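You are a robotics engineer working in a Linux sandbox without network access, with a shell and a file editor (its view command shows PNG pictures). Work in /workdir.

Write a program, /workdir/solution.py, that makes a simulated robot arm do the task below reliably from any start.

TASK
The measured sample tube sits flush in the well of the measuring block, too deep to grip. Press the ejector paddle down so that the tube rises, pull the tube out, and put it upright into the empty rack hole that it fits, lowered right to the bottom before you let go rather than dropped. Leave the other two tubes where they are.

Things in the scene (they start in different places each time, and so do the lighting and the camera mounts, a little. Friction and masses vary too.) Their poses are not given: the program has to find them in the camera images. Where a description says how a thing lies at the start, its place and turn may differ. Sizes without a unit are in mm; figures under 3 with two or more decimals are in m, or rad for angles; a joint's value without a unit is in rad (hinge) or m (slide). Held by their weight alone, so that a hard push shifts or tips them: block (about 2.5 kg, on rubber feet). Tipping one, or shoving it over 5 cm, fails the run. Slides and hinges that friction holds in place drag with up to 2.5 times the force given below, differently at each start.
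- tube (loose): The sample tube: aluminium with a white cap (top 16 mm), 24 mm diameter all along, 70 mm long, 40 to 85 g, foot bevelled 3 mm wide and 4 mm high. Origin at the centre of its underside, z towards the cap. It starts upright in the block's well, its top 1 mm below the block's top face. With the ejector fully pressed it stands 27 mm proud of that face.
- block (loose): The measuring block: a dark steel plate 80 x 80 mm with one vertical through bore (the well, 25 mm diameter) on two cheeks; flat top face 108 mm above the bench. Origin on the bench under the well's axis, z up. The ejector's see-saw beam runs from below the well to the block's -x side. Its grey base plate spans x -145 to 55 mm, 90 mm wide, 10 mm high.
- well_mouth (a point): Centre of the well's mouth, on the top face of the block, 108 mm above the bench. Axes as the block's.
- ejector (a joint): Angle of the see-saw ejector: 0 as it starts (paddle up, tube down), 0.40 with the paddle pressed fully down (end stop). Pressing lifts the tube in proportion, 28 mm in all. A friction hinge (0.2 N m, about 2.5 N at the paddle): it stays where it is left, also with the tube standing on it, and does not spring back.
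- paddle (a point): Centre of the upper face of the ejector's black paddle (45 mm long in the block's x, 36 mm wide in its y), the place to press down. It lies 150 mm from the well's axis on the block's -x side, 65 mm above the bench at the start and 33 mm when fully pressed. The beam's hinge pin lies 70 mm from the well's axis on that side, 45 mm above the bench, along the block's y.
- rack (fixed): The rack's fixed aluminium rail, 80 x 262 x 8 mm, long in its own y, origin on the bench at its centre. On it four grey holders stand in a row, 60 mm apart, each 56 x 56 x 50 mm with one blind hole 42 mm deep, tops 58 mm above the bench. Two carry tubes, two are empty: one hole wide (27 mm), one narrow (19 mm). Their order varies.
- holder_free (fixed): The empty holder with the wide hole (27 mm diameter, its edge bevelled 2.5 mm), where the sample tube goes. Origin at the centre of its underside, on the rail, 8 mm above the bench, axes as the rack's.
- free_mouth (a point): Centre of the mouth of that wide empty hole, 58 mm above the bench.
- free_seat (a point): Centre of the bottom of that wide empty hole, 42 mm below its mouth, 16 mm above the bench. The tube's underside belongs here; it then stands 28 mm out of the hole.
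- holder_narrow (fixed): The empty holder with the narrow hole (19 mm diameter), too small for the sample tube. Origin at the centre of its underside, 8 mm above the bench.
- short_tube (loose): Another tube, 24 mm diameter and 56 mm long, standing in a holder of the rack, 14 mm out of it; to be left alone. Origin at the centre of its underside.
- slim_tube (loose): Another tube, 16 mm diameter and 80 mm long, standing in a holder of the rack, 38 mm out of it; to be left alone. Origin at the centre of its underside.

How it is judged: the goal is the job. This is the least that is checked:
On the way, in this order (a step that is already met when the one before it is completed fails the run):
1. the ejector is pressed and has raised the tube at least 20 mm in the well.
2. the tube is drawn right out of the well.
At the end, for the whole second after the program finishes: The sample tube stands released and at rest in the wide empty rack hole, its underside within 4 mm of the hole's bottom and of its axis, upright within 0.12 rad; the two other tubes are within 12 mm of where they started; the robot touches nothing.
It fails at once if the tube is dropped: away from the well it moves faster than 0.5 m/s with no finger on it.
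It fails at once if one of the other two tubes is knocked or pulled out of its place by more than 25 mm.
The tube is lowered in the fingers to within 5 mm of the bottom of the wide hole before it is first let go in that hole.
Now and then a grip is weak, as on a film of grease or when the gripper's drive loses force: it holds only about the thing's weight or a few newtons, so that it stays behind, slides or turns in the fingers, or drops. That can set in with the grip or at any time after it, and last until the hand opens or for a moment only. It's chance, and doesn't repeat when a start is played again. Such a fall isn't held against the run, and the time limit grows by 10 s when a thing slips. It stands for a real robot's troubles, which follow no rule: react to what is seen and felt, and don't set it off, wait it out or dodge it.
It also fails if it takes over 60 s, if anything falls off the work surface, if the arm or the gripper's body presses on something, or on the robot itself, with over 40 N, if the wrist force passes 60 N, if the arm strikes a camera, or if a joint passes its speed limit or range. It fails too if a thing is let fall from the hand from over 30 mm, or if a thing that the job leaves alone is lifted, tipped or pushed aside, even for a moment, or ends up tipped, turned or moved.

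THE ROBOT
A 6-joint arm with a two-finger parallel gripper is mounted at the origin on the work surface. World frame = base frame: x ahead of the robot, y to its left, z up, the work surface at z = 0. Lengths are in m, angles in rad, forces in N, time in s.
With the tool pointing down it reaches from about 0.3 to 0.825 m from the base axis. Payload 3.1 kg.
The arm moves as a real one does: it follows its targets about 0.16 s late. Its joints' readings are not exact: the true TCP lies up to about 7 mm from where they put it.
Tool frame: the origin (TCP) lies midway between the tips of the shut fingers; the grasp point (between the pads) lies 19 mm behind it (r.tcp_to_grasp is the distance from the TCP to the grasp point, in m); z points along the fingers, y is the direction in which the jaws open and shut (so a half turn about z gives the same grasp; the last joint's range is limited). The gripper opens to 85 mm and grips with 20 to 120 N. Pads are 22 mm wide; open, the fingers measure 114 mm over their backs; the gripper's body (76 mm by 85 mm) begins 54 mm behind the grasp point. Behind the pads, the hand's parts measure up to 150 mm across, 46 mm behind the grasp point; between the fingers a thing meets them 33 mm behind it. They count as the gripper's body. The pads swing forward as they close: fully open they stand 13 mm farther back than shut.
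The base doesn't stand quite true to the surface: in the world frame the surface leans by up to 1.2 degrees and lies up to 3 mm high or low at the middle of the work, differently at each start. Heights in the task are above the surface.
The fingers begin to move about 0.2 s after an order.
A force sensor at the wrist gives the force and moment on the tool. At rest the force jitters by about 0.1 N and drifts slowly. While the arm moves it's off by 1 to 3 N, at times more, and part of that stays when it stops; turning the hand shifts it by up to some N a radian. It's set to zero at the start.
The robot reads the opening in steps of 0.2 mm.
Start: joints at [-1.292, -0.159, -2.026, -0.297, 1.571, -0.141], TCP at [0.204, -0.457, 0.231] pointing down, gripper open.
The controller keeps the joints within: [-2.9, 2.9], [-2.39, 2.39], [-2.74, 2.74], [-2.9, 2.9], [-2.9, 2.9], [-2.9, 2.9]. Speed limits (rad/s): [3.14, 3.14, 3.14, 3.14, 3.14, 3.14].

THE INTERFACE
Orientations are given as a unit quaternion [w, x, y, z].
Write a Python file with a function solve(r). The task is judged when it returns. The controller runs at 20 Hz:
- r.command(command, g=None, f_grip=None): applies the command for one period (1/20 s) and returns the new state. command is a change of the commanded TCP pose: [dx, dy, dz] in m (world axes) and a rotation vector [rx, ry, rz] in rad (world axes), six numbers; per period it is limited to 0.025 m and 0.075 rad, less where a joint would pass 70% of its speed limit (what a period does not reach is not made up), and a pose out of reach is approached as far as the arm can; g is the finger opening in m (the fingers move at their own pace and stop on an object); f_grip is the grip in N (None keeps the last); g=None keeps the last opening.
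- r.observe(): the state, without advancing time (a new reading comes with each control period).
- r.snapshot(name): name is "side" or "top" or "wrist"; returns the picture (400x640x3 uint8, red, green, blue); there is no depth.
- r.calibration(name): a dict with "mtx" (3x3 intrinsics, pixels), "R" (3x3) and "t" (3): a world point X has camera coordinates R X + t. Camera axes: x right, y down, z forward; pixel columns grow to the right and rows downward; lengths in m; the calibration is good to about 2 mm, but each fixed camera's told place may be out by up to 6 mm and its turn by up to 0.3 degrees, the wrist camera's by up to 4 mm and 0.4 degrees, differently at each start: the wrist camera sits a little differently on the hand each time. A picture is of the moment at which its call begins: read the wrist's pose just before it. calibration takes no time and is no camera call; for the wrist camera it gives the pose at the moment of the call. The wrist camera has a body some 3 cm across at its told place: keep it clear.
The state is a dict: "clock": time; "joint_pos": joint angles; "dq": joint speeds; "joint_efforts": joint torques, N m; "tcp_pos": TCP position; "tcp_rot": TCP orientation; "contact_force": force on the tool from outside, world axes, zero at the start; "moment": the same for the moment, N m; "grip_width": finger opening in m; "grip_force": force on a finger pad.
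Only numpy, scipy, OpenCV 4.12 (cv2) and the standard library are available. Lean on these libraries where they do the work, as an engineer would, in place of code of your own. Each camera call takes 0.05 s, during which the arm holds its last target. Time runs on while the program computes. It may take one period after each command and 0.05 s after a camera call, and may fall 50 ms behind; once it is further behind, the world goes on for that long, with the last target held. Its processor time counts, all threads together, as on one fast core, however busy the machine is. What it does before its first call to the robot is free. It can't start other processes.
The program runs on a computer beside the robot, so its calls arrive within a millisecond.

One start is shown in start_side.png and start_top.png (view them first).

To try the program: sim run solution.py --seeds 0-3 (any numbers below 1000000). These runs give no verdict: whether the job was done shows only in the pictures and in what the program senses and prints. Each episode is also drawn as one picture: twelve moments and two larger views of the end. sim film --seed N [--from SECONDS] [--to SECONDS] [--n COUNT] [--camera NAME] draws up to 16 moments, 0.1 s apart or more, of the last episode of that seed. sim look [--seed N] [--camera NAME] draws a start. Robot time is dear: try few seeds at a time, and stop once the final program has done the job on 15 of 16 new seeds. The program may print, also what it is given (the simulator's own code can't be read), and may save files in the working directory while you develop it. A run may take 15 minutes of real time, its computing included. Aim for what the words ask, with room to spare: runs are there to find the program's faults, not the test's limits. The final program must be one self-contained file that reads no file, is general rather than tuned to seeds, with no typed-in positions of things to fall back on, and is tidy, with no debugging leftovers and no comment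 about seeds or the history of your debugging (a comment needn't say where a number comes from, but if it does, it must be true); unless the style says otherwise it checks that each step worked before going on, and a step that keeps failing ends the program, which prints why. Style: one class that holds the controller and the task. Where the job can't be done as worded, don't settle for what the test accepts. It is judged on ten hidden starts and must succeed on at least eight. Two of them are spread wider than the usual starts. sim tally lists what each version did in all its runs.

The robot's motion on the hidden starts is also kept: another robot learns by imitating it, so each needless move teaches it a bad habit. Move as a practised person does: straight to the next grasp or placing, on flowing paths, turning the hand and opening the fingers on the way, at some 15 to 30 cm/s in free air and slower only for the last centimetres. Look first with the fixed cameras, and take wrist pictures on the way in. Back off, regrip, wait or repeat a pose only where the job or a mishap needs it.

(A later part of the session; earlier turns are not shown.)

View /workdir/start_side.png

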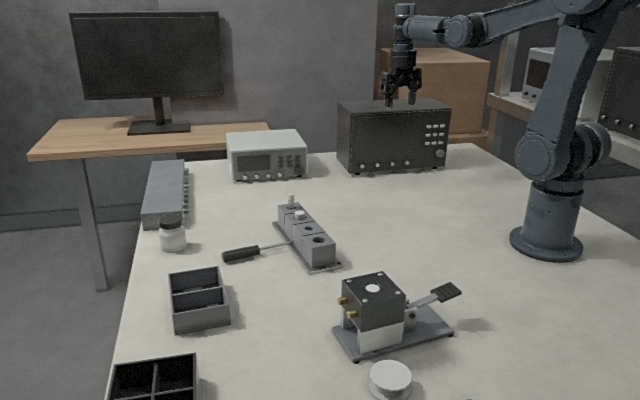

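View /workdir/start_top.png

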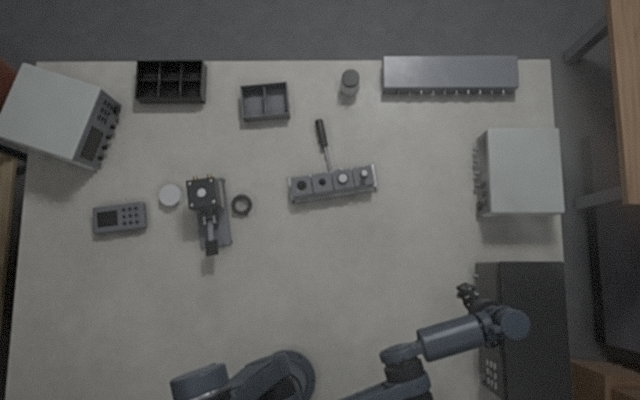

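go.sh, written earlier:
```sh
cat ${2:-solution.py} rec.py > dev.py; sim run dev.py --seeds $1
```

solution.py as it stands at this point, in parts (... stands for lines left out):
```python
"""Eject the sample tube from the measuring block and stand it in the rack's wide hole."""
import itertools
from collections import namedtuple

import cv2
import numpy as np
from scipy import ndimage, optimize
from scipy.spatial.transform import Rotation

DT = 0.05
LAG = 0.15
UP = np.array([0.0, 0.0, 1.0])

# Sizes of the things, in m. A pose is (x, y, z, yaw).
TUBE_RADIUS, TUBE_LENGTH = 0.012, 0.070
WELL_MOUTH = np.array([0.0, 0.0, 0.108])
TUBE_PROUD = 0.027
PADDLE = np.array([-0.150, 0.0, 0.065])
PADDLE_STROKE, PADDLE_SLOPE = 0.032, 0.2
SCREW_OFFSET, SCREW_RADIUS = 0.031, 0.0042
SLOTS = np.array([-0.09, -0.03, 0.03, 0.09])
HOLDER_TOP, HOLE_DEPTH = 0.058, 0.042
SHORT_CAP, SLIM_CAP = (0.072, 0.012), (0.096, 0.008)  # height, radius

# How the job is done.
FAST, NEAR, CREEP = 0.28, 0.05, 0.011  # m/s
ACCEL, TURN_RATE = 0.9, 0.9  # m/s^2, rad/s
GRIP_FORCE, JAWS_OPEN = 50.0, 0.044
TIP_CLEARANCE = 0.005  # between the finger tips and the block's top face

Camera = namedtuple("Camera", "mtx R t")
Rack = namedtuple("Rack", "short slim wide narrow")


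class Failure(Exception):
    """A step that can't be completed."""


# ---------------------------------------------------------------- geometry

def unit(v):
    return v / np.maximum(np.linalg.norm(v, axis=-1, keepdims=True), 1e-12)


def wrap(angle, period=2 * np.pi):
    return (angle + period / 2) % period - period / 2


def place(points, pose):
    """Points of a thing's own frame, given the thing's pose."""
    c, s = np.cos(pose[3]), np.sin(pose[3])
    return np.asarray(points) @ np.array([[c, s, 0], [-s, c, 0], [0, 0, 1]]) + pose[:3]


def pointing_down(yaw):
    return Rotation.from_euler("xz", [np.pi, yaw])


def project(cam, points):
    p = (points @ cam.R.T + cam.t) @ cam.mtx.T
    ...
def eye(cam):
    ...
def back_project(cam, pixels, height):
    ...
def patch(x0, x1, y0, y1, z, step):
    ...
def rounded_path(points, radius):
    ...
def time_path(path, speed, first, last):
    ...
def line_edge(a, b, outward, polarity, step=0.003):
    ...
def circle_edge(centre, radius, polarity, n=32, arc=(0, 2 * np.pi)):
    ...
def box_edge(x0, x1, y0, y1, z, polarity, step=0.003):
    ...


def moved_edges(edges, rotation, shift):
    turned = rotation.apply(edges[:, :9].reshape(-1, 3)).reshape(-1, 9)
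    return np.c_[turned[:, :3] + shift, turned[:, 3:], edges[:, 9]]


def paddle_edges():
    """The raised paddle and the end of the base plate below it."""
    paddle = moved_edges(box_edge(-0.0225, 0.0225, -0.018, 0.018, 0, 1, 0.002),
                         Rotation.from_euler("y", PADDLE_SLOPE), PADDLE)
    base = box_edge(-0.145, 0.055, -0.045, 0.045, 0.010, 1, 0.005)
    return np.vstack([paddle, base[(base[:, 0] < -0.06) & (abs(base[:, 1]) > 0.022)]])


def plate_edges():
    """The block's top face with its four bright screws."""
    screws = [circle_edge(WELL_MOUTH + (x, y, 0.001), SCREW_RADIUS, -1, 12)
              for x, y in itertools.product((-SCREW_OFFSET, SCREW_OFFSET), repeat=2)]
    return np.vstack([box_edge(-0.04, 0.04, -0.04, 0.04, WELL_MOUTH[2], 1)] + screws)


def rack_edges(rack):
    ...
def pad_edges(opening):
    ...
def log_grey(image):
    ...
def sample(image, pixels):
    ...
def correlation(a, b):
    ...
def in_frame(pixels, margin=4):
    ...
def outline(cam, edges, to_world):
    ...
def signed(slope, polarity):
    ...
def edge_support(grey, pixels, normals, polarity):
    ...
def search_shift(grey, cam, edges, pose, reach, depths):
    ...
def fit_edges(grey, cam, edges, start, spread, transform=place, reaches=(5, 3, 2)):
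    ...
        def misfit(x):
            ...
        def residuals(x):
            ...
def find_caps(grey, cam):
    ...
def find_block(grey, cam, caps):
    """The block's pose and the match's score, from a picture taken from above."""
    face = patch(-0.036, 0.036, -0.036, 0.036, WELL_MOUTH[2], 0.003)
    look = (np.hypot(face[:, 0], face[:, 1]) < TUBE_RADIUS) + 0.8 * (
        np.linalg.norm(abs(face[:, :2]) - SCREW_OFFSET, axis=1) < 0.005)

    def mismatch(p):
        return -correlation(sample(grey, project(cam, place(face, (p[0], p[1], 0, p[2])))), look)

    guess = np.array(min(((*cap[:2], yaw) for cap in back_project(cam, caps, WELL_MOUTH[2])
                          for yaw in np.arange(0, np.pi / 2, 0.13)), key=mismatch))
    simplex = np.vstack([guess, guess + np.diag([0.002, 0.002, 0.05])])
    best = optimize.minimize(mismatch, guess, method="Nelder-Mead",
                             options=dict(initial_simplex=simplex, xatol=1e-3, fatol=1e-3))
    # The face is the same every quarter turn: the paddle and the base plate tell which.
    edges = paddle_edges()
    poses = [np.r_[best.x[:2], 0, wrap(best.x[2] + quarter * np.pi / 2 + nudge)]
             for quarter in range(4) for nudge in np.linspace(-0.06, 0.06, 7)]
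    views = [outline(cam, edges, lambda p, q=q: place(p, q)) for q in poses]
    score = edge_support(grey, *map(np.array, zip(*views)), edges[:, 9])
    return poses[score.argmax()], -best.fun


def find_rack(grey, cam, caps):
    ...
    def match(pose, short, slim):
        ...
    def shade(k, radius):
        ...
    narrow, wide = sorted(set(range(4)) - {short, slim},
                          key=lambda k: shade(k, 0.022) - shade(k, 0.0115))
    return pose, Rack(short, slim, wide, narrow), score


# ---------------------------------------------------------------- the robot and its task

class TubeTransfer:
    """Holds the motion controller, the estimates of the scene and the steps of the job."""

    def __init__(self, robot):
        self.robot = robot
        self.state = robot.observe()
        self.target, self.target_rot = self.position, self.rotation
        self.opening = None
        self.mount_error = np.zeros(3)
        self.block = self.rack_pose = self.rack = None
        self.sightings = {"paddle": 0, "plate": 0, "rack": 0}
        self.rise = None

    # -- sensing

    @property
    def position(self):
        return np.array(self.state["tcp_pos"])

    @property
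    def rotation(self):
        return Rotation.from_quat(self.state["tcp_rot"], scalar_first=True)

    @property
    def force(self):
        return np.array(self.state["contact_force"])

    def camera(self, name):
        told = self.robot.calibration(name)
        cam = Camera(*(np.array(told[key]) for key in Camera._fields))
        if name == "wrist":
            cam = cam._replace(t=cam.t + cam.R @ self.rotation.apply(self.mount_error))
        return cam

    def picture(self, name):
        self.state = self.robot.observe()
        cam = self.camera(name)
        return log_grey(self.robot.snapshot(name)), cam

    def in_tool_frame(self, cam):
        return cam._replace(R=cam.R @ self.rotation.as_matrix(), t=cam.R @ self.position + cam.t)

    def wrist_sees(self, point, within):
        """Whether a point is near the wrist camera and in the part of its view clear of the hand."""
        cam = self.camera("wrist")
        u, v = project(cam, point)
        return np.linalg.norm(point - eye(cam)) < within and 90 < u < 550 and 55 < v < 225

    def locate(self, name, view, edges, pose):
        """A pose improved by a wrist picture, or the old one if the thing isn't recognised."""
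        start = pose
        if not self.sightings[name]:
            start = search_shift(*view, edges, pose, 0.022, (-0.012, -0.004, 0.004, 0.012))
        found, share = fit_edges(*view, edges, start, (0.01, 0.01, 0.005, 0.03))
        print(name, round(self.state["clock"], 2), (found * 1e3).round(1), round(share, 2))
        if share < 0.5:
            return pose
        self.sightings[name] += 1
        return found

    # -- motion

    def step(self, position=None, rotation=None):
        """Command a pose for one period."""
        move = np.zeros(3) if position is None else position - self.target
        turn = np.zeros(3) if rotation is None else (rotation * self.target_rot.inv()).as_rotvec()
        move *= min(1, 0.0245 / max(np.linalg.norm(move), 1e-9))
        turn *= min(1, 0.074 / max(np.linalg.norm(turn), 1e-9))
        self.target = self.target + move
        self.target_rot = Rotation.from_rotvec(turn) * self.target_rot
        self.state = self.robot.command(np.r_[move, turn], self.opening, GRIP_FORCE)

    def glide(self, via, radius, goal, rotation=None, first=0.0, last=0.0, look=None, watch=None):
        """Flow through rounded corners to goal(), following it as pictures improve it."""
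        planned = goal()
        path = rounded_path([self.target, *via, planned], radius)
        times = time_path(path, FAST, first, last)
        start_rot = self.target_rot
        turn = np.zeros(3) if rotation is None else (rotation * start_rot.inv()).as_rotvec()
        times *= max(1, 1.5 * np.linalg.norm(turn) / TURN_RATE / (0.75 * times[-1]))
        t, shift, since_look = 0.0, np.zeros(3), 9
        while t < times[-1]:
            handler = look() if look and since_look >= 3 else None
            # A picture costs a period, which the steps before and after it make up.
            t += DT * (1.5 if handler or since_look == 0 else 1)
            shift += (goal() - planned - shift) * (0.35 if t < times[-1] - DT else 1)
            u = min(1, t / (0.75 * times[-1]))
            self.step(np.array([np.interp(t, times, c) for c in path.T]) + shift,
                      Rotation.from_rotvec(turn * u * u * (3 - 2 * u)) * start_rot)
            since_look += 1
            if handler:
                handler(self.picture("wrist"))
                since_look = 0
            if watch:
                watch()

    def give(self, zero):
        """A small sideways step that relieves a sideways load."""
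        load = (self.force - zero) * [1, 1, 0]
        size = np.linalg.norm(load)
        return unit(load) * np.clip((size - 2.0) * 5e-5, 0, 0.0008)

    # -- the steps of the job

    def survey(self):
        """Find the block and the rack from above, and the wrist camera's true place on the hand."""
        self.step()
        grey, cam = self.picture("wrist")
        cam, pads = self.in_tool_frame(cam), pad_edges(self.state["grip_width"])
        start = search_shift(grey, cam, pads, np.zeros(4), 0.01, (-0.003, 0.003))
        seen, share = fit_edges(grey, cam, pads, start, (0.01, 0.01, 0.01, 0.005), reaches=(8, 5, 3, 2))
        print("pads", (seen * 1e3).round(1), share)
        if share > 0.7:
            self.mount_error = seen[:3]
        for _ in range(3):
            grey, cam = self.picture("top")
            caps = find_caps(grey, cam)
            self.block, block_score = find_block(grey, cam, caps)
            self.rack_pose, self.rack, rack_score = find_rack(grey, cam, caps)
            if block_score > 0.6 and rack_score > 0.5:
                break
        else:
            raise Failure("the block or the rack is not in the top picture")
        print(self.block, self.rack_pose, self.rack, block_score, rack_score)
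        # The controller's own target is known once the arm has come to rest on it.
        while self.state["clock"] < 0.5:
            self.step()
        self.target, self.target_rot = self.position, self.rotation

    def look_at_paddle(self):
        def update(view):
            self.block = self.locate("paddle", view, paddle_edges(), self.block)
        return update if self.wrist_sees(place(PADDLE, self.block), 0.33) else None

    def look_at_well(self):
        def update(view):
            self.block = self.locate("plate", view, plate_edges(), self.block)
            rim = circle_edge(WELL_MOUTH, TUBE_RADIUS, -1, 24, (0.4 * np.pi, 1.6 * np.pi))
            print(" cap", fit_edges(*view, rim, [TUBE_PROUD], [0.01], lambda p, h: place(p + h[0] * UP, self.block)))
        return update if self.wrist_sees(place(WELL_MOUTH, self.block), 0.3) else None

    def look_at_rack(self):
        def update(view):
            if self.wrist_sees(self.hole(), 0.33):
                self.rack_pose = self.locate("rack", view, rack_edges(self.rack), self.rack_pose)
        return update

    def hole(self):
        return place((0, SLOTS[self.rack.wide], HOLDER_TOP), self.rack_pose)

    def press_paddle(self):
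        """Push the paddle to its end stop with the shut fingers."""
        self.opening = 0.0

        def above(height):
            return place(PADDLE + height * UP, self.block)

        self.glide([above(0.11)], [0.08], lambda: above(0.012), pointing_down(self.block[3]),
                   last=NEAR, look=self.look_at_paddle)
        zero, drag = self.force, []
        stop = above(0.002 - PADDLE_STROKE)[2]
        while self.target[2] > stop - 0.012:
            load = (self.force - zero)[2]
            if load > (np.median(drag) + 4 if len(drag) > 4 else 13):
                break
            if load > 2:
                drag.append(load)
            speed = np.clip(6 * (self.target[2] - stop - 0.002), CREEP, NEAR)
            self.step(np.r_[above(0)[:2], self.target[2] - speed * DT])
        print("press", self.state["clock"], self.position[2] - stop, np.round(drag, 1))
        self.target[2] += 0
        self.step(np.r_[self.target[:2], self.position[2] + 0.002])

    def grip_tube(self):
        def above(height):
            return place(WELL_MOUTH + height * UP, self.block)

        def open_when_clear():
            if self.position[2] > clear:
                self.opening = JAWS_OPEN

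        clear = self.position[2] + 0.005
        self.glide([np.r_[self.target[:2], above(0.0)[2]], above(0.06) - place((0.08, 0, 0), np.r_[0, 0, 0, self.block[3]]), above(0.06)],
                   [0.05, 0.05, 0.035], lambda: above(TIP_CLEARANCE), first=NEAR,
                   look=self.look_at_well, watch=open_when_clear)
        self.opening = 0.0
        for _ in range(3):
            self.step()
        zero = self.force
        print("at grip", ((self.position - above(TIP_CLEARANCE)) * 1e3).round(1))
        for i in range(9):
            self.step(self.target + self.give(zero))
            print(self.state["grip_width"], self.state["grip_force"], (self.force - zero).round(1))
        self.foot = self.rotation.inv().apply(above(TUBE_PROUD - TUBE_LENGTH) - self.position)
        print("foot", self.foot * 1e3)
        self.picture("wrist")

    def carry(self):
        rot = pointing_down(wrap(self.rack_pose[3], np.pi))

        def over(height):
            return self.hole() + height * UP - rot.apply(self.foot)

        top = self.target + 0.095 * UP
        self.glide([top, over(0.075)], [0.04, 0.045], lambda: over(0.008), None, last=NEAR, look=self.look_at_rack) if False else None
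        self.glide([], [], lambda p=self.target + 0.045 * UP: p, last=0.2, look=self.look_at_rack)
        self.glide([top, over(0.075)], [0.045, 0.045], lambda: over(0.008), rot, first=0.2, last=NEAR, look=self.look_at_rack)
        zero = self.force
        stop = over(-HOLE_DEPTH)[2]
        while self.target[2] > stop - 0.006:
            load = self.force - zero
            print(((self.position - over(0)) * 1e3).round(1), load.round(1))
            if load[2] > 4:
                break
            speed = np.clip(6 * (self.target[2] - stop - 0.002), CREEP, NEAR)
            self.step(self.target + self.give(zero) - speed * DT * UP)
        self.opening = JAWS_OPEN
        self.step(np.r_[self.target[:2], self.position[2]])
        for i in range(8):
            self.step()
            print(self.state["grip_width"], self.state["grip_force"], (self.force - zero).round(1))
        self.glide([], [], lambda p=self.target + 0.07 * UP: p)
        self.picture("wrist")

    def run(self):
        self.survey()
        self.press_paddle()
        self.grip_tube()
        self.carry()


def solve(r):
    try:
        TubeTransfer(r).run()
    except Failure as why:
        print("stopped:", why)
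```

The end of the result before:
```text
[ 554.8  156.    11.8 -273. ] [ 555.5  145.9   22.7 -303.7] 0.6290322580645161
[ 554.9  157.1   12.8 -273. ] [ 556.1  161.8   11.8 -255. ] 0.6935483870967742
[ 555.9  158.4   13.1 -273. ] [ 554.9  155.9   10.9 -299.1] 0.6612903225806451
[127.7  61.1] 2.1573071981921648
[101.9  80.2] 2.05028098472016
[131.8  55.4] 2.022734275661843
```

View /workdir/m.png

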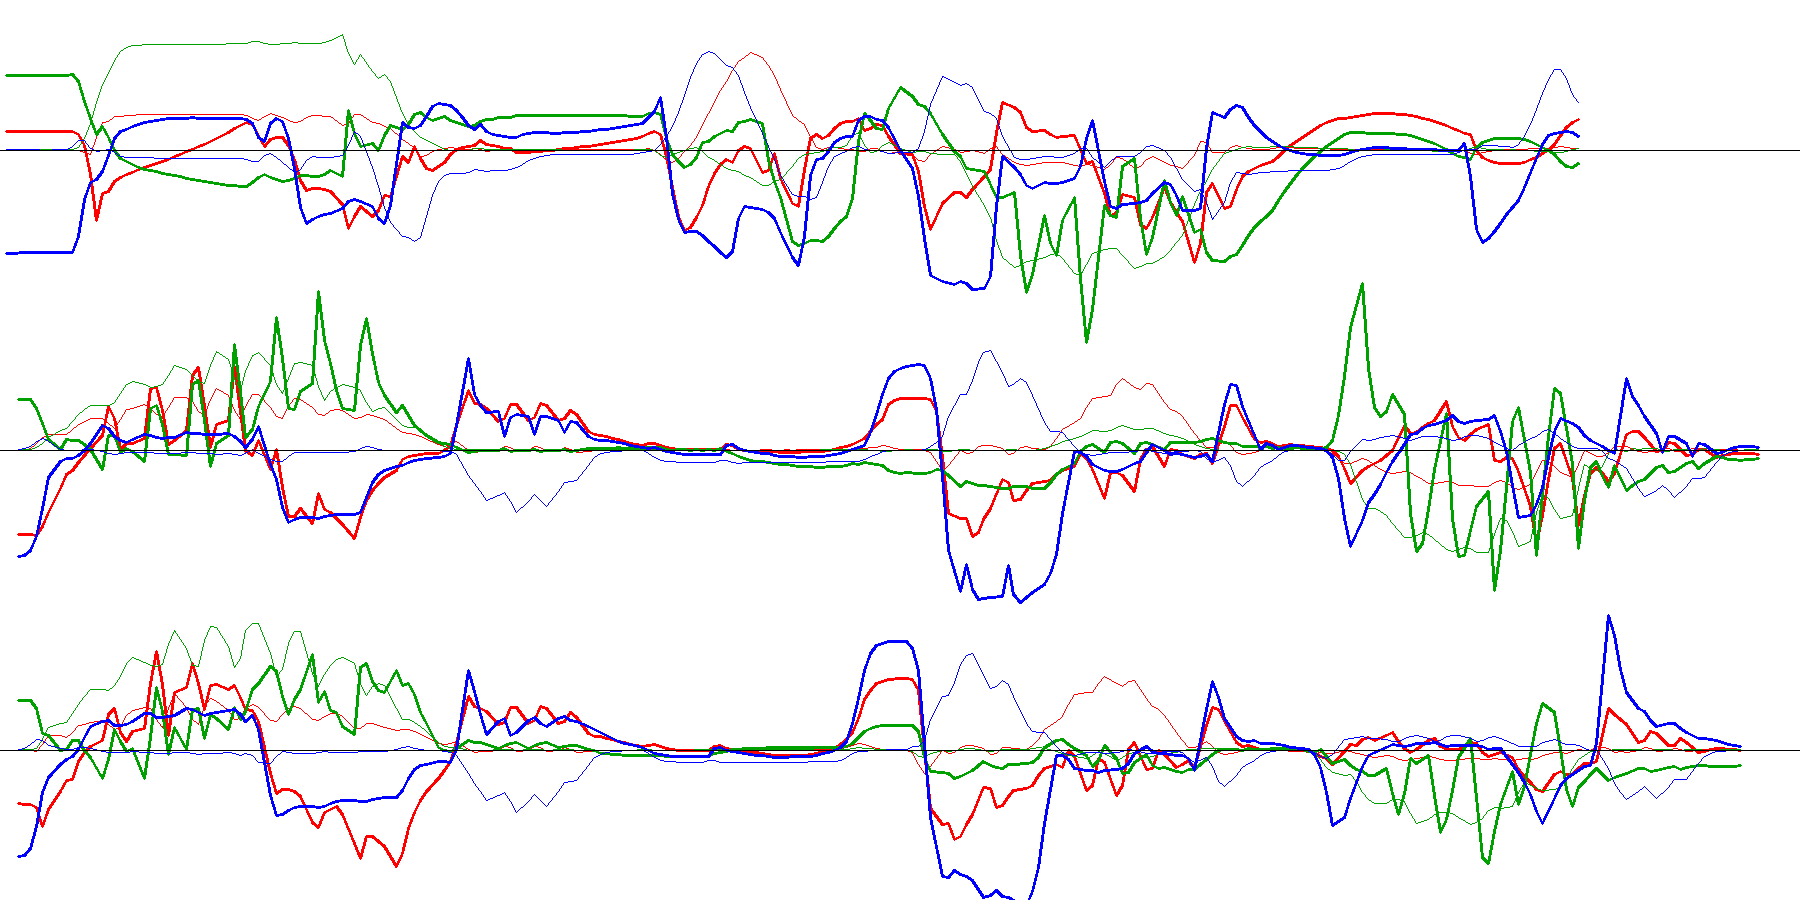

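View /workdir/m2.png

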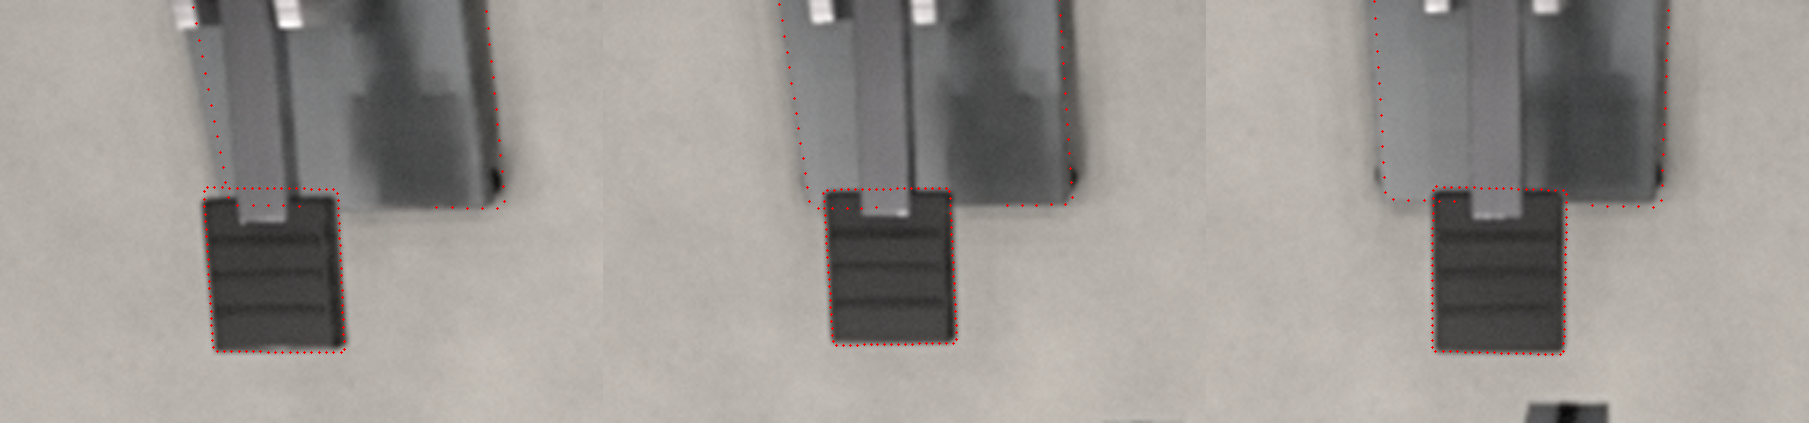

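```bash
cd /workdir; python - <<'E'
s=open('solution.py').read()
a=s.index('def paddle_edges');b=s.index('def plate_edges')
s=s[:a]+'''def paddle_edges(viewpoint):
    """Outline of the raised paddle from a viewpoint in the block's frame."""
    edges = box_edge(-0.0225, 0.0225, -0.018, 0.018, 0, 1, 0.002)
    tilt = Rotation.from_euler("y", PADDLE_SLOPE)
    towards = tilt.inv().apply(viewpoint - PADDLE) - edges[:, :3]
    edges[(towards * edges[:, 6:9]).sum(1) > 0, 2] -= PADDLE_THICKNESS
    return moved_edges(edges, tilt, PADDLE)


'''+s[b:]
s=s.replace('''    edges = paddle_edges()
    poses''','''    base = box_edge(-0.145, 0.055, -0.045, 0.045, 0.010, 1, 0.005)
    edges = np.vstack([paddle_edges(PADDLE + UP), base[(base[:, 0] < -0.06) & (abs(base[:, 1]) > 0.022)]])
    poses''')
s=s.replace('PADDLE_STROKE, PADDLE_SLOPE = 0.032, 0.2','PADDLE_STROKE, PADDLE_SLOPE, PADDLE_THICKNESS = 0.032, 0.2, 0.006')
s=s.replace('''def pointing_down''','''def unplace(points, pose):
    """World points in a thing's own frame."""
    return place(points - pose[:3], (0, 0, 0, -pose[3]))


def pointing_down''')
s=s.replace('''class Failure(Exception):
    """A step that can't be completed."""
''','''class Failure(Exception):
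    """A step that can't be completed."""


class Slip(Exception):
    """The tube is no longer held firmly."""
''')
s=s.replace('LAG = 0.15','LAG = 0.14')
a=s.index('class TubeTransfer');s=s[:a]+'''class TubeTransfer:
    """Holds the motion controller, the estimates of the scene and the steps of the job."""

    def __init__(self, robot):
        self.robot = robot
        self.state = robot.observe()
        self.target, self.target_rot = self.position, self.rotation
        self.trim, self.trim_rot = np.zeros(3), np.zeros(3)
        self.history = deque([np.r_[self.state["clock"], self.target]], maxlen=12)
        self.opening, self.grip = None, GRIP_FORCE
        self.mount_error = np.zeros(3)
        self.block = self.rack_pose = self.rack = None
        self.sightings = Counter()
        self.proud = None

    # -- sensing

    @property
    def position(self):
        return np.array(self.state["tcp_pos"])

    @property
    def rotation(self):
        return Rotation.from_quat(self.state["tcp_rot"], scalar_first=True)

    @property
    def force(self):
        return np.array(self.state["contact_force"])

    def camera(self, name):
        told = self.robot.calibration(name)
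        cam = Camera(*(np.array(told[key]) for key in Camera._fields))
        if name == "wrist":
            cam = cam._replace(t=cam.t + cam.R @ self.rotation.apply(self.mount_error))
        return cam

    def picture(self, name):
        self.state = self.robot.observe()
        cam = self.camera(name)
        return log_grey(self.robot.snapshot(name)), cam

    def in_tool_frame(self, cam):
        return cam._replace(R=cam.R @ self.rotation.as_matrix(), t=cam.R @ self.position + cam.t)

    def wrist_sees(self, point, within):
        """Whether a point is near the wrist camera and in the part of its view clear of the hand."""
        cam = self.camera("wrist")
        u, v = project(cam, point)
        return np.linalg.norm(point - eye(cam)) < within and 90 < u < 550 and 55 < v < 228

    def locate(self, name, view, edges, pose, yaw_spread=0.03):
        """A pose improved by a wrist picture, or the old one if the thing isn't recognised."""
        start = pose
        if not self.sightings[name]:
            start = search_shift(*view, edges, pose, 0.022, (-0.012, -0.004, 0.004, 0.012))
        found, share = fit_edges(*view, edges, start, (0.01, 0.01, 0.004, yaw_spread))
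        print(name, round(self.state["clock"], 2), (found * 1e3).round(1), round(share, 2))
        if share < 0.5:
            return pose
        self.sightings[name] += 1
        return found

    # -- motion

    def step(self, position=None, rotation=None, free=True):
        """Command a pose for one period.

        Joint friction leaves the arm some mm off its target. In free air a trim takes that out,
        mainly along the axes on which the hand is nearly still."""
        change, change_rot = np.zeros(3), np.zeros(3)
        if free and len(self.history) > 4:
            past = np.array(self.history)
            due = [np.interp(self.state["clock"] - LAG, past[:, 0], c) for c in past[:, 1:].T]
            speed = abs(past[-1, 1:] - past[-5, 1:]) / (4 * DT)
            gain = 0.02 + 0.16 / (1 + (speed / 0.03) ** 2)
            change = np.clip(self.trim + gain * np.clip(due - self.position, -0.006, 0.006),
                             -0.015, 0.015) - self.trim
            if rotation is None or (rotation * self.target_rot.inv()).magnitude() < 1e-3:
                error = (self.target_rot * self.rotation.inv()).as_rotvec()
                change_rot = 0.06 * np.clip(error, -0.015, 0.015)
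        move = np.zeros(3) if position is None else position - self.target
        turn = np.zeros(3) if rotation is None else (rotation * self.target_rot.inv()).as_rotvec()
        move *= min(1, 0.023 / max(np.linalg.norm(move), 1e-9))
        turn *= min(1, 0.07 / max(np.linalg.norm(turn), 1e-9))
        self.trim = self.trim + change
        self.target = self.target + move
        self.target_rot = Rotation.from_rotvec(turn) * self.target_rot
        self.state = self.robot.command(np.r_[move + change, turn + change_rot], self.opening, self.grip)
        self.history.append(np.r_[self.state["clock"], self.target])

    def glide(self, via, goal, rotation=None, first=0.0, last=0.0, look=None, watch=None):
        """Flow past the corners in via, each (point, rounding), to goal().

        The goal is followed as pictures improve it. look() returns what to do with a wrist
        picture when one is wanted, and watch() is called every period."""
        planned = goal()
        path = rounded_path([self.target, *(p for p, _ in via), planned], [r for _, r in via])
        times = time_path(path, FAST, first, last)
        start_rot = self.target_rot
        turn = np.zeros(3) if rotation is None else (rotation * start_rot.inv()).as_rotvec()
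        times *= max(1, 1.5 * np.linalg.norm(turn) / TURN_RATE / (0.75 * times[-1]))
        t, lead, shift, since_look = 0.0, np.zeros(3), np.zeros(3), 9
        while t < times[-1]:
            handler = look() if look and since_look >= 3 else None
            # A picture costs a period, which the steps before and after it make up.
            t += DT * (1.5 if handler or since_look == 0 else 1)
            lead += 0.45 * (goal() - planned - lead)
            shift += 0.45 * (lead - shift)
            u = min(1, t / (0.75 * times[-1]))
            self.step(np.array([np.interp(t, times, c) for c in path.T]) + shift,
                      Rotation.from_rotvec(turn * u * u * (3 - 2 * u)) * start_rot)
            since_look += 1
            if handler:
                handler(self.picture("wrist"))
                since_look = 0
            if watch:
                watch()

    def give(self, zero):
        """A small sideways step that relieves a sideways load."""
        load = (self.force - zero) * [1, 1, 0]
        return unit(load) * np.clip((np.linalg.norm(load) - 3.0) * 6e-5, 0, 0.0008)

    # -- the steps of the job

    def survey(self):
        """Find the block and the rack from above, and the wrist camera's true place on the hand."""
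        grey, cam = self.picture("wrist")
        cam, pads = self.in_tool_frame(cam), pad_edges(self.state["grip_width"])
        start = search_shift(grey, cam, pads, np.zeros(4), 0.01, (-0.003, 0.003))
        seen, share = fit_edges(grey, cam, pads, start, (0.01, 0.01, 0.01, 0.005), reaches=(8, 5, 3, 2))
        print("pads", (seen * 1e3).round(1), share)
        if share > 0.7:
            self.mount_error = seen[:3]
        for _ in range(3):
            grey, cam = self.picture("top")
            caps = find_caps(grey, cam)
            self.block, block_score = find_block(grey, cam, caps)
            self.rack_pose, self.rack, rack_score = find_rack(grey, cam, caps)
            if block_score > 0.6 and rack_score > 0.5:
                print(self.block, self.rack_pose, self.rack, block_score, rack_score)
                return
        raise Failure("the block or the rack is not in the top picture")

    def look_at_paddle(self):
        def update(view):
            edges = paddle_edges(unplace(eye(view[1]), self.block))
            self.block = self.locate("paddle", view, edges, self.block, 0.003)
        return update if self.wrist_sees(place(PADDLE, self.block), 0.32) else None

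    def look_at_well(self):
        def update(view):
            self.block = self.locate("plate", view, plate_edges(), self.block)
        return update if self.wrist_sees(place(WELL_MOUTH, self.block), 0.3) else None

    def look_at_rack(self):
        def update(view):
            if self.wrist_sees(self.hole(), 0.33):
                self.rack_pose = self.locate("rack", view, rack_edges(self.rack), self.rack_pose)
        return update

    def hole(self):
        return place((0, SLOTS[self.rack.wide], HOLDER_TOP), self.rack_pose)

    def well(self, height=0.0, back=0.0):
        return place(WELL_MOUTH + (-back, 0, height), self.block)

    def press_paddle(self):
        """Push the paddle to its end stop with the shut fingers."""
        self.opening = 0.0

        def above(height):
            return place(PADDLE + height * UP, self.block)

        self.glide([(above(0.12), 0.09)], lambda: above(0.010), pointing_down(self.block[3]),
                   last=NEAR, look=self.look_at_paddle)
        zero, drag = self.force, []
        stop = above(0.002 - PADDLE_STROKE)[2]
        while self.target[2] > stop - 0.014:
            load = (self.force - zero)[2]
            if load > (np.median(drag) + 4 if len(drag) > 4 else 14):
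                break
            if load > 2:
                if not drag:
                    print("touch", self.position[2] - stop)
                drag.append(load)
            speed = np.clip(9 * (self.target[2] - stop - 0.001), CREEP, NEAR)
            self.step(np.r_[self.target[:2], self.target[2] - speed * DT], free=not drag)
        print("press", self.state["clock"], self.position[2] - stop, np.median(drag), self.trim)
        self.step(np.r_[self.target[:2], self.position[2] + 0.002], free=False)

    def reach_well(self):
        def open_when_clear():
            if self.position[2] > clear:
                self.opening = JAWS_OPEN

        clear = self.position[2] + 0.003
        self.glide([(np.r_[self.target[:2], self.well()[2]], 0.05), (self.well(0.065, 0.085), 0.05),
                    (self.well(0.065), 0.035)], lambda: self.well(0.025), first=NEAR, last=0.1,
                   look=self.look_at_well, watch=open_when_clear)

    def grip_tube(self):
        self.glide([], lambda: self.well(TIP_CLEARANCE), first=0.1)
        for i in range(12):
            error = self.position - self.well(TIP_CLEARANCE)
            if np.linalg.norm(error[:2]) < 0.002 and abs(error[2]) < 0.008:
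                break
            self.step()
        self.opening = 0.0
        for _ in range(4):
            self.step()
        zero = self.force
        print("at grip", i, ((self.position - self.well(TIP_CLEARANCE)) * 1e3).round(1), self.trim)
        for i in range(12):
            self.step(self.target + self.give(zero), free=False)
            if self.state["grip_force"] > 0.8 * self.grip:
                break
        print(i, self.state["grip_width"], self.state["grip_force"], (self.force - zero).round(1))
        self.foot = self.rotation.inv().apply(self.well(TUBE_PROUD - TUBE_LENGTH) - self.position)
        print("foot", self.foot * 1e3)
        self.picture("wrist")

    def check_hold(self):
        if self.state["grip_width"] < 0.015:
            raise Slip

    def carry(self):
        rot = pointing_down(wrap(self.rack_pose[3], np.pi))

        def over(height):
            return self.hole() + height * UP - rot.apply(self.foot)

        top = self.target + 0.10 * UP
        self.glide([], lambda p=self.target + 0.055 * UP: p, last=0.18, watch=self.check_hold, look=self.look_at_rack)
        self.glide([(top, 0.04), (over(0.08), 0.05)], lambda: over(0.008), rot, first=0.18, last=NEAR,
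                   look=self.look_at_rack, watch=self.check_hold)
        zero = self.force
        stop = over(-HOLE_DEPTH)[2]
        while self.target[2] > stop - 0.008:
            load = self.force - zero
            print(((self.position - over(0)) * 1e3).round(1), load.round(1))
            if load[2] > 6:
                break
            speed = np.clip(9 * (self.target[2] - stop - 0.001), CREEP, NEAR)
            self.step(self.target + self.give(zero) - speed * DT * UP, free=self.position[2] > over(0)[2])
        self.opening = JAWS_OPEN
        self.step(np.r_[self.target[:2], self.position[2]], free=False)
        for i in range(7):
            self.step(free=False)
        self.glide([], lambda p=self.target + 0.07 * UP: p)
        self.picture("wrist")

    def run(self):
        self.survey()
        self.press_paddle()
        self.reach_well()
        for _ in range(3):
            try:
                self.grip_tube()
                self.carry()
                return
            except Slip:
                print("SLIP", self.state["clock"])
                self.opening = JAWS_OPEN
                for i in range(10):
                    self.step()
                for n in ("wrist", "top", "side"):
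                    self.picture(n)
                if np.linalg.norm((self.position - self.well())[:2]) > 0.01:
                    for i in range(20):
                        self.step()
                    for n in ("wrist", "top", "side"):
                        self.picture(n)
                    return
                self.glide([], lambda: self.well(0.025), last=0.1)


def solve(r):
    try:
        TubeTransfer(r).run()
    except Failure as why:
        print("stopped:", why)
'''
s=s.replace('import namedtuple','import Counter, deque, namedtuple')
open('solution.py','w').write(s)
E
sh go.sh 0-3
```

```text
seed 0: ran (13.55 s)
  peaks (forces smoothed over 0.04 s; joint_speed as a share of its limit): {'wrist_N': 20.52, 'joint_speed': 0.33}
  printed:
    pads [-4.   0.8 -1.2 -4.8] 1.0
    [ 0.55827975  0.15771113  0.         -0.29076049] [ 0.52009855 -0.24330415  0.         -0.22853952] Rack(short=1, slim=3, wide=0, narrow=2) 0.8536952395836349 0.7569621630578833
    paddle 2.45 [ 554.   164.8    2.9 -273.8] 0.88
    paddle 2.7 [ 555.9  164.3    8.1 -273.1] 0.34
    paddle 2.95 [ 554.8  160.3    7.3 -272.6] 0.84
    touch 0.034136923281403164
    press 4.35 0.002199262831363756 6.968718454787376 [ 0.001394    0.0020769  -0.00499717]
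    plate 5.2 [ 555.4  158.    11.7 -275.7] 0.78
    plate 5.45 [ 555.2  157.3   11.3 -270.4] 0.78
    at grip 11 [-0.9  3.  -1.2] [ 0.00156169  0.00051741 -0.00514622]
    3 0.021658 49.54289081564639 [-0.6  2.6  2.9]
    foot [-0.65108656 -1.44759207 46.80340939]
    rack 8.85 [ 520.7 -244.5    6.8 -221.6] 0.66
    rack 9.1 [ 519.3 -244.7    7.5 -232.7] 0.64
    rack 9.35 [ 518.8 -245.6    8.8 -233.2] 0.6
    rack 9.6 [ 518.4 -246.     8.7 -231.3] 0.58
    [-0.7 -6.7 23.8] [0. 0. 0.]
    [-0.7 -6.8 18.2] [-0.8 -1.2  0.9]
    [ 0.  -6.8 14.9] [-0.3 -0.4  2.4]
    [ 0.3 -6.4 11.6] [-0.6 -0.8  2.7]
    [ 0.4 -5.3  8. ] [-1.7 -0.5  1.5]
    [ 1.  -3.3  4.6] [-1.  -0.1  1.3]
    [ 1.6 -1.2  1.4] [-0.7  0.5  1.2]
    [ 2.2  0.8 -1.7] [-0.7  0.8  1.5]
    [ 2.8  2.8 -4.7] [ 0.4 -0.2  2.2]
    [ 2.6  2.6 -6.7] [-2.7 -3.1  5.1]
    [ 2.1  2.  -9.3] [-2.3 -2.5  2.4]
    [  1.7   2.6 -12.7] [-3.3 -5.9  2.8]
    [  1.9   2.4 -14.8] [-2.3 -6.2  4.3]
    [  1.9   2.5 -17.3] [-2.8 -7.1  3.2]
    [  1.8   2.5 -19.9] [-3.3 -5.9  3.9]
    [  1.8   2.4 -22.4] [-3.2 -5.4  3.2]
    [  1.8   2.4 -25. ] [-3.  -6.6  4.5]
    [  1.8   2.4 -27.5] [-3.  -6.5  4.3]
    [  1.8   2.4 -30. ] [-3.  -6.7  4. ]
    [  1.8   2.4 -32.6] [-3.2 -7.   4.5]
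    [  1.7   2.4 -35.1] [-2.9 -6.8  4.7]
    [  1.7   2.4 -37.3] [-4.2 -7.2  4.4]
    [  1.7   2.4 -38.9] [-4.8 -7.2  4. ]
    [  1.7   2.4 -40. ] [-4.7 -6.7  3.7]
    [  1.7   2.4 -40.9] [-4.3 -6.4  3.9]
    [  1.7   2.4 -41.6] [-4.4 -6.3  3.7]
    [  1.7   2.4 -42.3] [-4.6 -6.1  3.5]
    [  1.7   2.4 -42.9] [-4.3 -6.   3.9]
    [  1.6   2.4 -43.5] [-4.3 -5.8  3.3]
    [  1.6   2.4 -44.1] [-4.1 -4.9  3. ]
    [  1.6   2.3 -44.6] [-4.8 -3.   6.6]
    TAG 849785 T 12.2
seed 1: ran (13.65 s)
  peaks (forces smoothed over 0.04 s; joint_speed as a share of its limit): {'wrist_N': 25.53, 'joint_speed': 0.33}
  printed:
    pads [-3.5 -3.2 -0.4 -3.3] 1.0
    [0.49937186 0.28793242 0.         0.31696213] [ 0.59596944 -0.27232362  0.         -3.00966277] Rack(short=0, slim=1, wide=3, narrow=2) 0.8549573172342221 0.7684157404396794
    paddle 2.5 [504.2 286.3  -1.2 318.9] 0.98
    paddle 2.75 [504.2 286.3  -1.2 318.9] 0.25
    paddle 3.0 [504.5 281.6  -1.2 319. ] 0.3
    paddle 3.25 [504.2 286.3  -1.2 318.9] 0.02
    touch 0.03848144569701011
    press 4.3 0.006542270374175131 6.364479797697758 [-0.00048484 -0.00078874 -0.00520781]
    plate 5.1 [507.1 282.6   5.7 324.7] 0.58
    plate 5.35 [507.3 282.1   5.7 325.5] 0.77
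    at grip 10 [ 0.5 -1.6 -1.7] [-0.00395885  0.00345942 -0.00529575]
    3 0.021658 49.441730976104736 [-0.3 -0.6  1.5]
    foot [-1.50868219e-02 -1.10066631e+00  4.64716247e+01]
    rack 9.2 [  608.2  -281.6     5.2 -2977.6] 0.66
    rack 9.45 [  607.1  -282.      4.8 -2981.5] 0.65
    rack 9.7 [  605.7  -282.4     4.  -2986.5] 0.71
    rack 9.95 [  605.3  -282.4     3.9 -2986.9] 0.65
    [ 1.9 -4.6 27.4] [0. 0. 0.]
    [ 2.2 -5.1 21. ] [-1.6 -0.6  1.7]
    [ 2.4 -4.8 15.6] [-1.5  0.5  1.3]
    [ 2.5 -4.4 11.4] [-1.2  0.3  1. ]
    [ 2.2 -4.2  7.8] [-0.1 -1.   0.6]
    [ 1.8 -3.7  4.4] [-1.3 -0.7  0.9]
    [ 1.7 -2.5  1. ] [-1.4 -0.2  0.1]
    [ 1.8 -1.  -2.2] [-1.7  0.2  1.8]
    [ 1.9  0.5 -5.3] [-0.9  0.2  0.1]
    [ 2.   1.7 -8.2] [-1.9 -0.6 -0.3]
    [  2.1   2.2 -10.8] [-0.5 -1.7  0.5]
    [  2.1   2.2 -13.1] [-1.8 -1.9  0.7]
    [  2.1   2.3 -15.7] [-2.3 -3.1  1.8]
    [  2.1   2.3 -18.2] [-2.1 -2.9  0.8]
    [  2.1   2.3 -20.8] [-2.9 -2.9  1.4]
    [  2.    2.3 -23.3] [-3.  -3.1  2.4]
    [  2.    2.4 -25.9] [-2.3 -4.3  2.5]
    [  2.    2.4 -28.5] [-2.1 -4.4  2.8]
    [  2.    2.4 -31. ] [-2.6 -6.   2.3]
    [  1.9   2.3 -33.5] [-3.4 -5.3  2.8]
    [  1.9   2.3 -36. ] [-3.1 -5.6  2.3]
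    [  1.8   2.3 -38.2] [-2.3 -5.9  1.4]
    [  1.8   2.3 -39.9] [-2.9 -5.7  2.4]
    [  2.    2.2 -40.7] [-4.9 -4.   5.9]
    [  2.2   2.1 -40.7] [-8.7 -2.2  9.7]
    TAG 885389 T 12.3
seed 2: ran (12.6 s)
  peaks (forces smoothed over 0.04 s; joint_speed as a share of its limit): {'wrist_N': 40.95, 'joint_speed': 0.35}
  printed:
    pads [-5.   0.1  0.8  5. ] 1.0
    [ 0.53478632  0.18557117  0.         -0.26199881] [ 0.48119116 -0.26104819  0.         -3.10646311] Rack(short=0, slim=2, wide=1, narrow=3) 0.863238811293259 0.7784436192061873
    paddle 2.5 [ 529.8  193.3    1.  -264.7] 0.79
    paddle 2.75 [ 529.8  193.3    1.  -264.7] 0.3
    paddle 3.0 [ 529.4  187.3    2.8 -278.2] 0.88
    touch 0.03695250437325898
    press 4.05 0.0036670987163484534 3.7927869056178998 [-0.00032119  0.00060667 -0.00432573]
    plate 4.9 [ 531.1  184.9    9.1 -280.8] 0.76
    plate 5.15 [ 530.9  184.3    8.6 -279.4] 0.71
    at grip 11 [-0.5  3.2 -0.7] [ 3.34121753e-03 -1.04107786e-05  4.68446760e-04]
    3 0.021658 49.39876589050982 [-0.1 -0.8 -0.2]
    foot [-0.23782521 -0.71490899 47.98763614]
    rack 8.55 [  479.5  -265.      3.5 -3094.5] 0.7
    rack 8.8 [  479.   -265.4     3.3 -3096. ] 0.72
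    rack 9.05 [ 4.7870e+02 -2.6470e+02  2.6000e+00 -3.0958e+03] 0.69
    [-1.  -9.1 21.8] [0. 0. 0.]
    [-1.1 -9.2 16.5] [-0.6  1.9 -0.6]
    [-0.3 -8.7 13.2] [-0.5  2.2  2. ]
    [-0.1 -7.8  9.4] [-0.5  0.8  2.2]
    [-0.1 -6.2  5.3] [-0.3  1.8  3. ]
    [ 0.1 -4.   1.5] [-1.   2.1  2.6]
    [ 0.5 -1.8 -2.1] [-0.5  1.7  2.4]
    [ 0.8  0.4 -5.4] [-1.3  0.5  1.2]
    [ 1.1  2.  -8.4] [-1.  -1.4  1.6]
    [  1.2   1.9 -10.8] [-1.6 -2.2  2.6]
    [  1.1   2.3 -13.7] [-0.9 -5.1  3.3]
    [  1.2   2.3 -16. ] [-1.5 -5.5  3.9]
    [  1.2   2.3 -18.6] [-2.  -5.7  3.2]
    [  1.2   2.3 -21.2] [-2.6 -5.9  3.3]
    [  1.2   2.3 -23.7] [-2.7 -5.   3.4]
    [  1.2   2.3 -26.2] [-3.  -5.7  3.4]
    [  1.2   2.3 -28.8] [-3.3 -5.7  3.4]
    [  1.2   2.3 -31.3] [-3.9 -5.   4.6]
    [  1.1   2.3 -33.9] [-3.3 -5.   4.6]
    [  1.1   2.4 -36.4] [-3.  -5.8  3.3]
    [  1.1   2.4 -38.9] [-3.7 -5.4  3.2]
    [  1.    2.4 -41.1] [-3.8 -6.3  3.5]
    [  1.3   2.3 -42.3] [-6.6 -3.9 10.3]
    TAG 776668 T 11.25
seed 3: ran (12.35 s)
  peaks (forces smoothed over 0.04 s; joint_speed as a share of its limit): {'wrist_N': 23.81, 'joint_speed': 0.35}
  printed:
    pads [-1.7 -0.4 -1.4 -3. ] 1.0
    [0.65224323 0.16361548 0.         0.08327706] [ 0.42535492 -0.12886706  0.         -0.07309168] Rack(short=0, slim=1, wide=3, narrow=2) 0.838445775366851 0.757115636752155
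    paddle 2.25 [653.3 176.5  -1.8  82.1] 0.84
    paddle 2.5 [652.6 175.3  -1.9  83.7] 0.8
    paddle 2.75 [652.7 173.5  -1.9  83.7] 0.85
    paddle 3.0 [6.530e+02 1.712e+02 4.000e-01 7.300e+01] 0.7
    touch 0.03370154508915455
    press 4.15 0.0025706178605426552 7.229283186416083 [ 0.00249602  0.00301551 -0.005131  ]
    plate 5.0 [653.3 169.4   8.3  65.5] 0.76
    plate 5.25 [653.  169.    7.3  67.2] 0.72
    at grip 11 [-1.6  3.8 -1.2] [ 0.00201406  0.00337145 -0.00516351]
    3 0.021879 49.593779146671295 [-0.1  0.8  1.9]
    foot [ 0.85086003 -0.14410882 46.69257426]
    rack 8.4 [ 429.3 -125.2   -0.6  -50.7] 0.58
    rack 8.65 [ 429.7 -124.8    0.8  -53.9] 0.61
    [ 0.4 -5.6 27.7] [0. 0. 0.]
    [ 0.3 -5.7 21.3] [ 0.6 -0.3  0. ]
    [-0.3 -5.5 15.6] [ 1.3 -1.2 -0.9]
    [-0.5 -5.4 11.6] [ 1.6 -0.3  0.3]
    [-0.6 -5.4  8.3] [ 1.9 -1.4  0.5]
    [-0.8 -4.5  4.7] [ 1.5  0.6 -0.1]
    [-1.3 -3.2  1. ] [ 2.2 -0.1  0.2]
    [-1.6 -1.8 -2.6] [ 1.9 -0.6  0.4]
    [-1.8 -0.5 -6. ] [ 1.1 -0.3  0.8]
    [-1.9  0.5 -9.1] [ 1.7 -0.5  1.1]
    [ -1.7   0.9 -11.7] [ 2.3 -2.   1.7]
    [ -1.6   1.3 -14.3] [ 2.9 -2.1  1.3]
    [ -1.6   1.4 -16.9] [ 3.3 -3.6  1.9]
    [ -1.6   1.4 -19.5] [ 3.5 -4.6  2.3]
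    [ -1.6   1.4 -22.1] [ 5.3 -5.7  3.1]
    [ -1.5   1.4 -24.6] [ 4.8 -5.4  2.7]
    [ -1.4   1.4 -27.2] [ 4.6 -4.9  2.6]
    [ -1.3   1.4 -29.7] [ 4.3 -4.8  2. ]
    [ -1.2   1.4 -32.3] [ 4.3 -5.3  2.2]
    [ -1.1   1.4 -34.8] [ 5.  -4.7  2.5]
    [ -1.    1.4 -37.3] [ 4.1 -4.4  2.1]
    [ -1.    1.4 -39.3] [ 4.6 -5.1  1.9]
    [ -0.9   1.4 -40.8] [ 4.3 -4.7  2.2]
    [ -0.8   1.4 -42. ] [ 3.7 -4.2  2.9]
    [ -0.    1.4 -42. ] [-2.  -3.  12.7]
    TAG 834131 T 11.0
seed 0 drawn, picture: /workdir/pics/film_9_0.png
seed 1 drawn, picture: /workdir/pics/film_9_1.png
seed 2 drawn, picture: /workdir/pics/film_9_2.png
seed 3 drawn, picture: /workdir/pics/film_9_3.png
4 run
```

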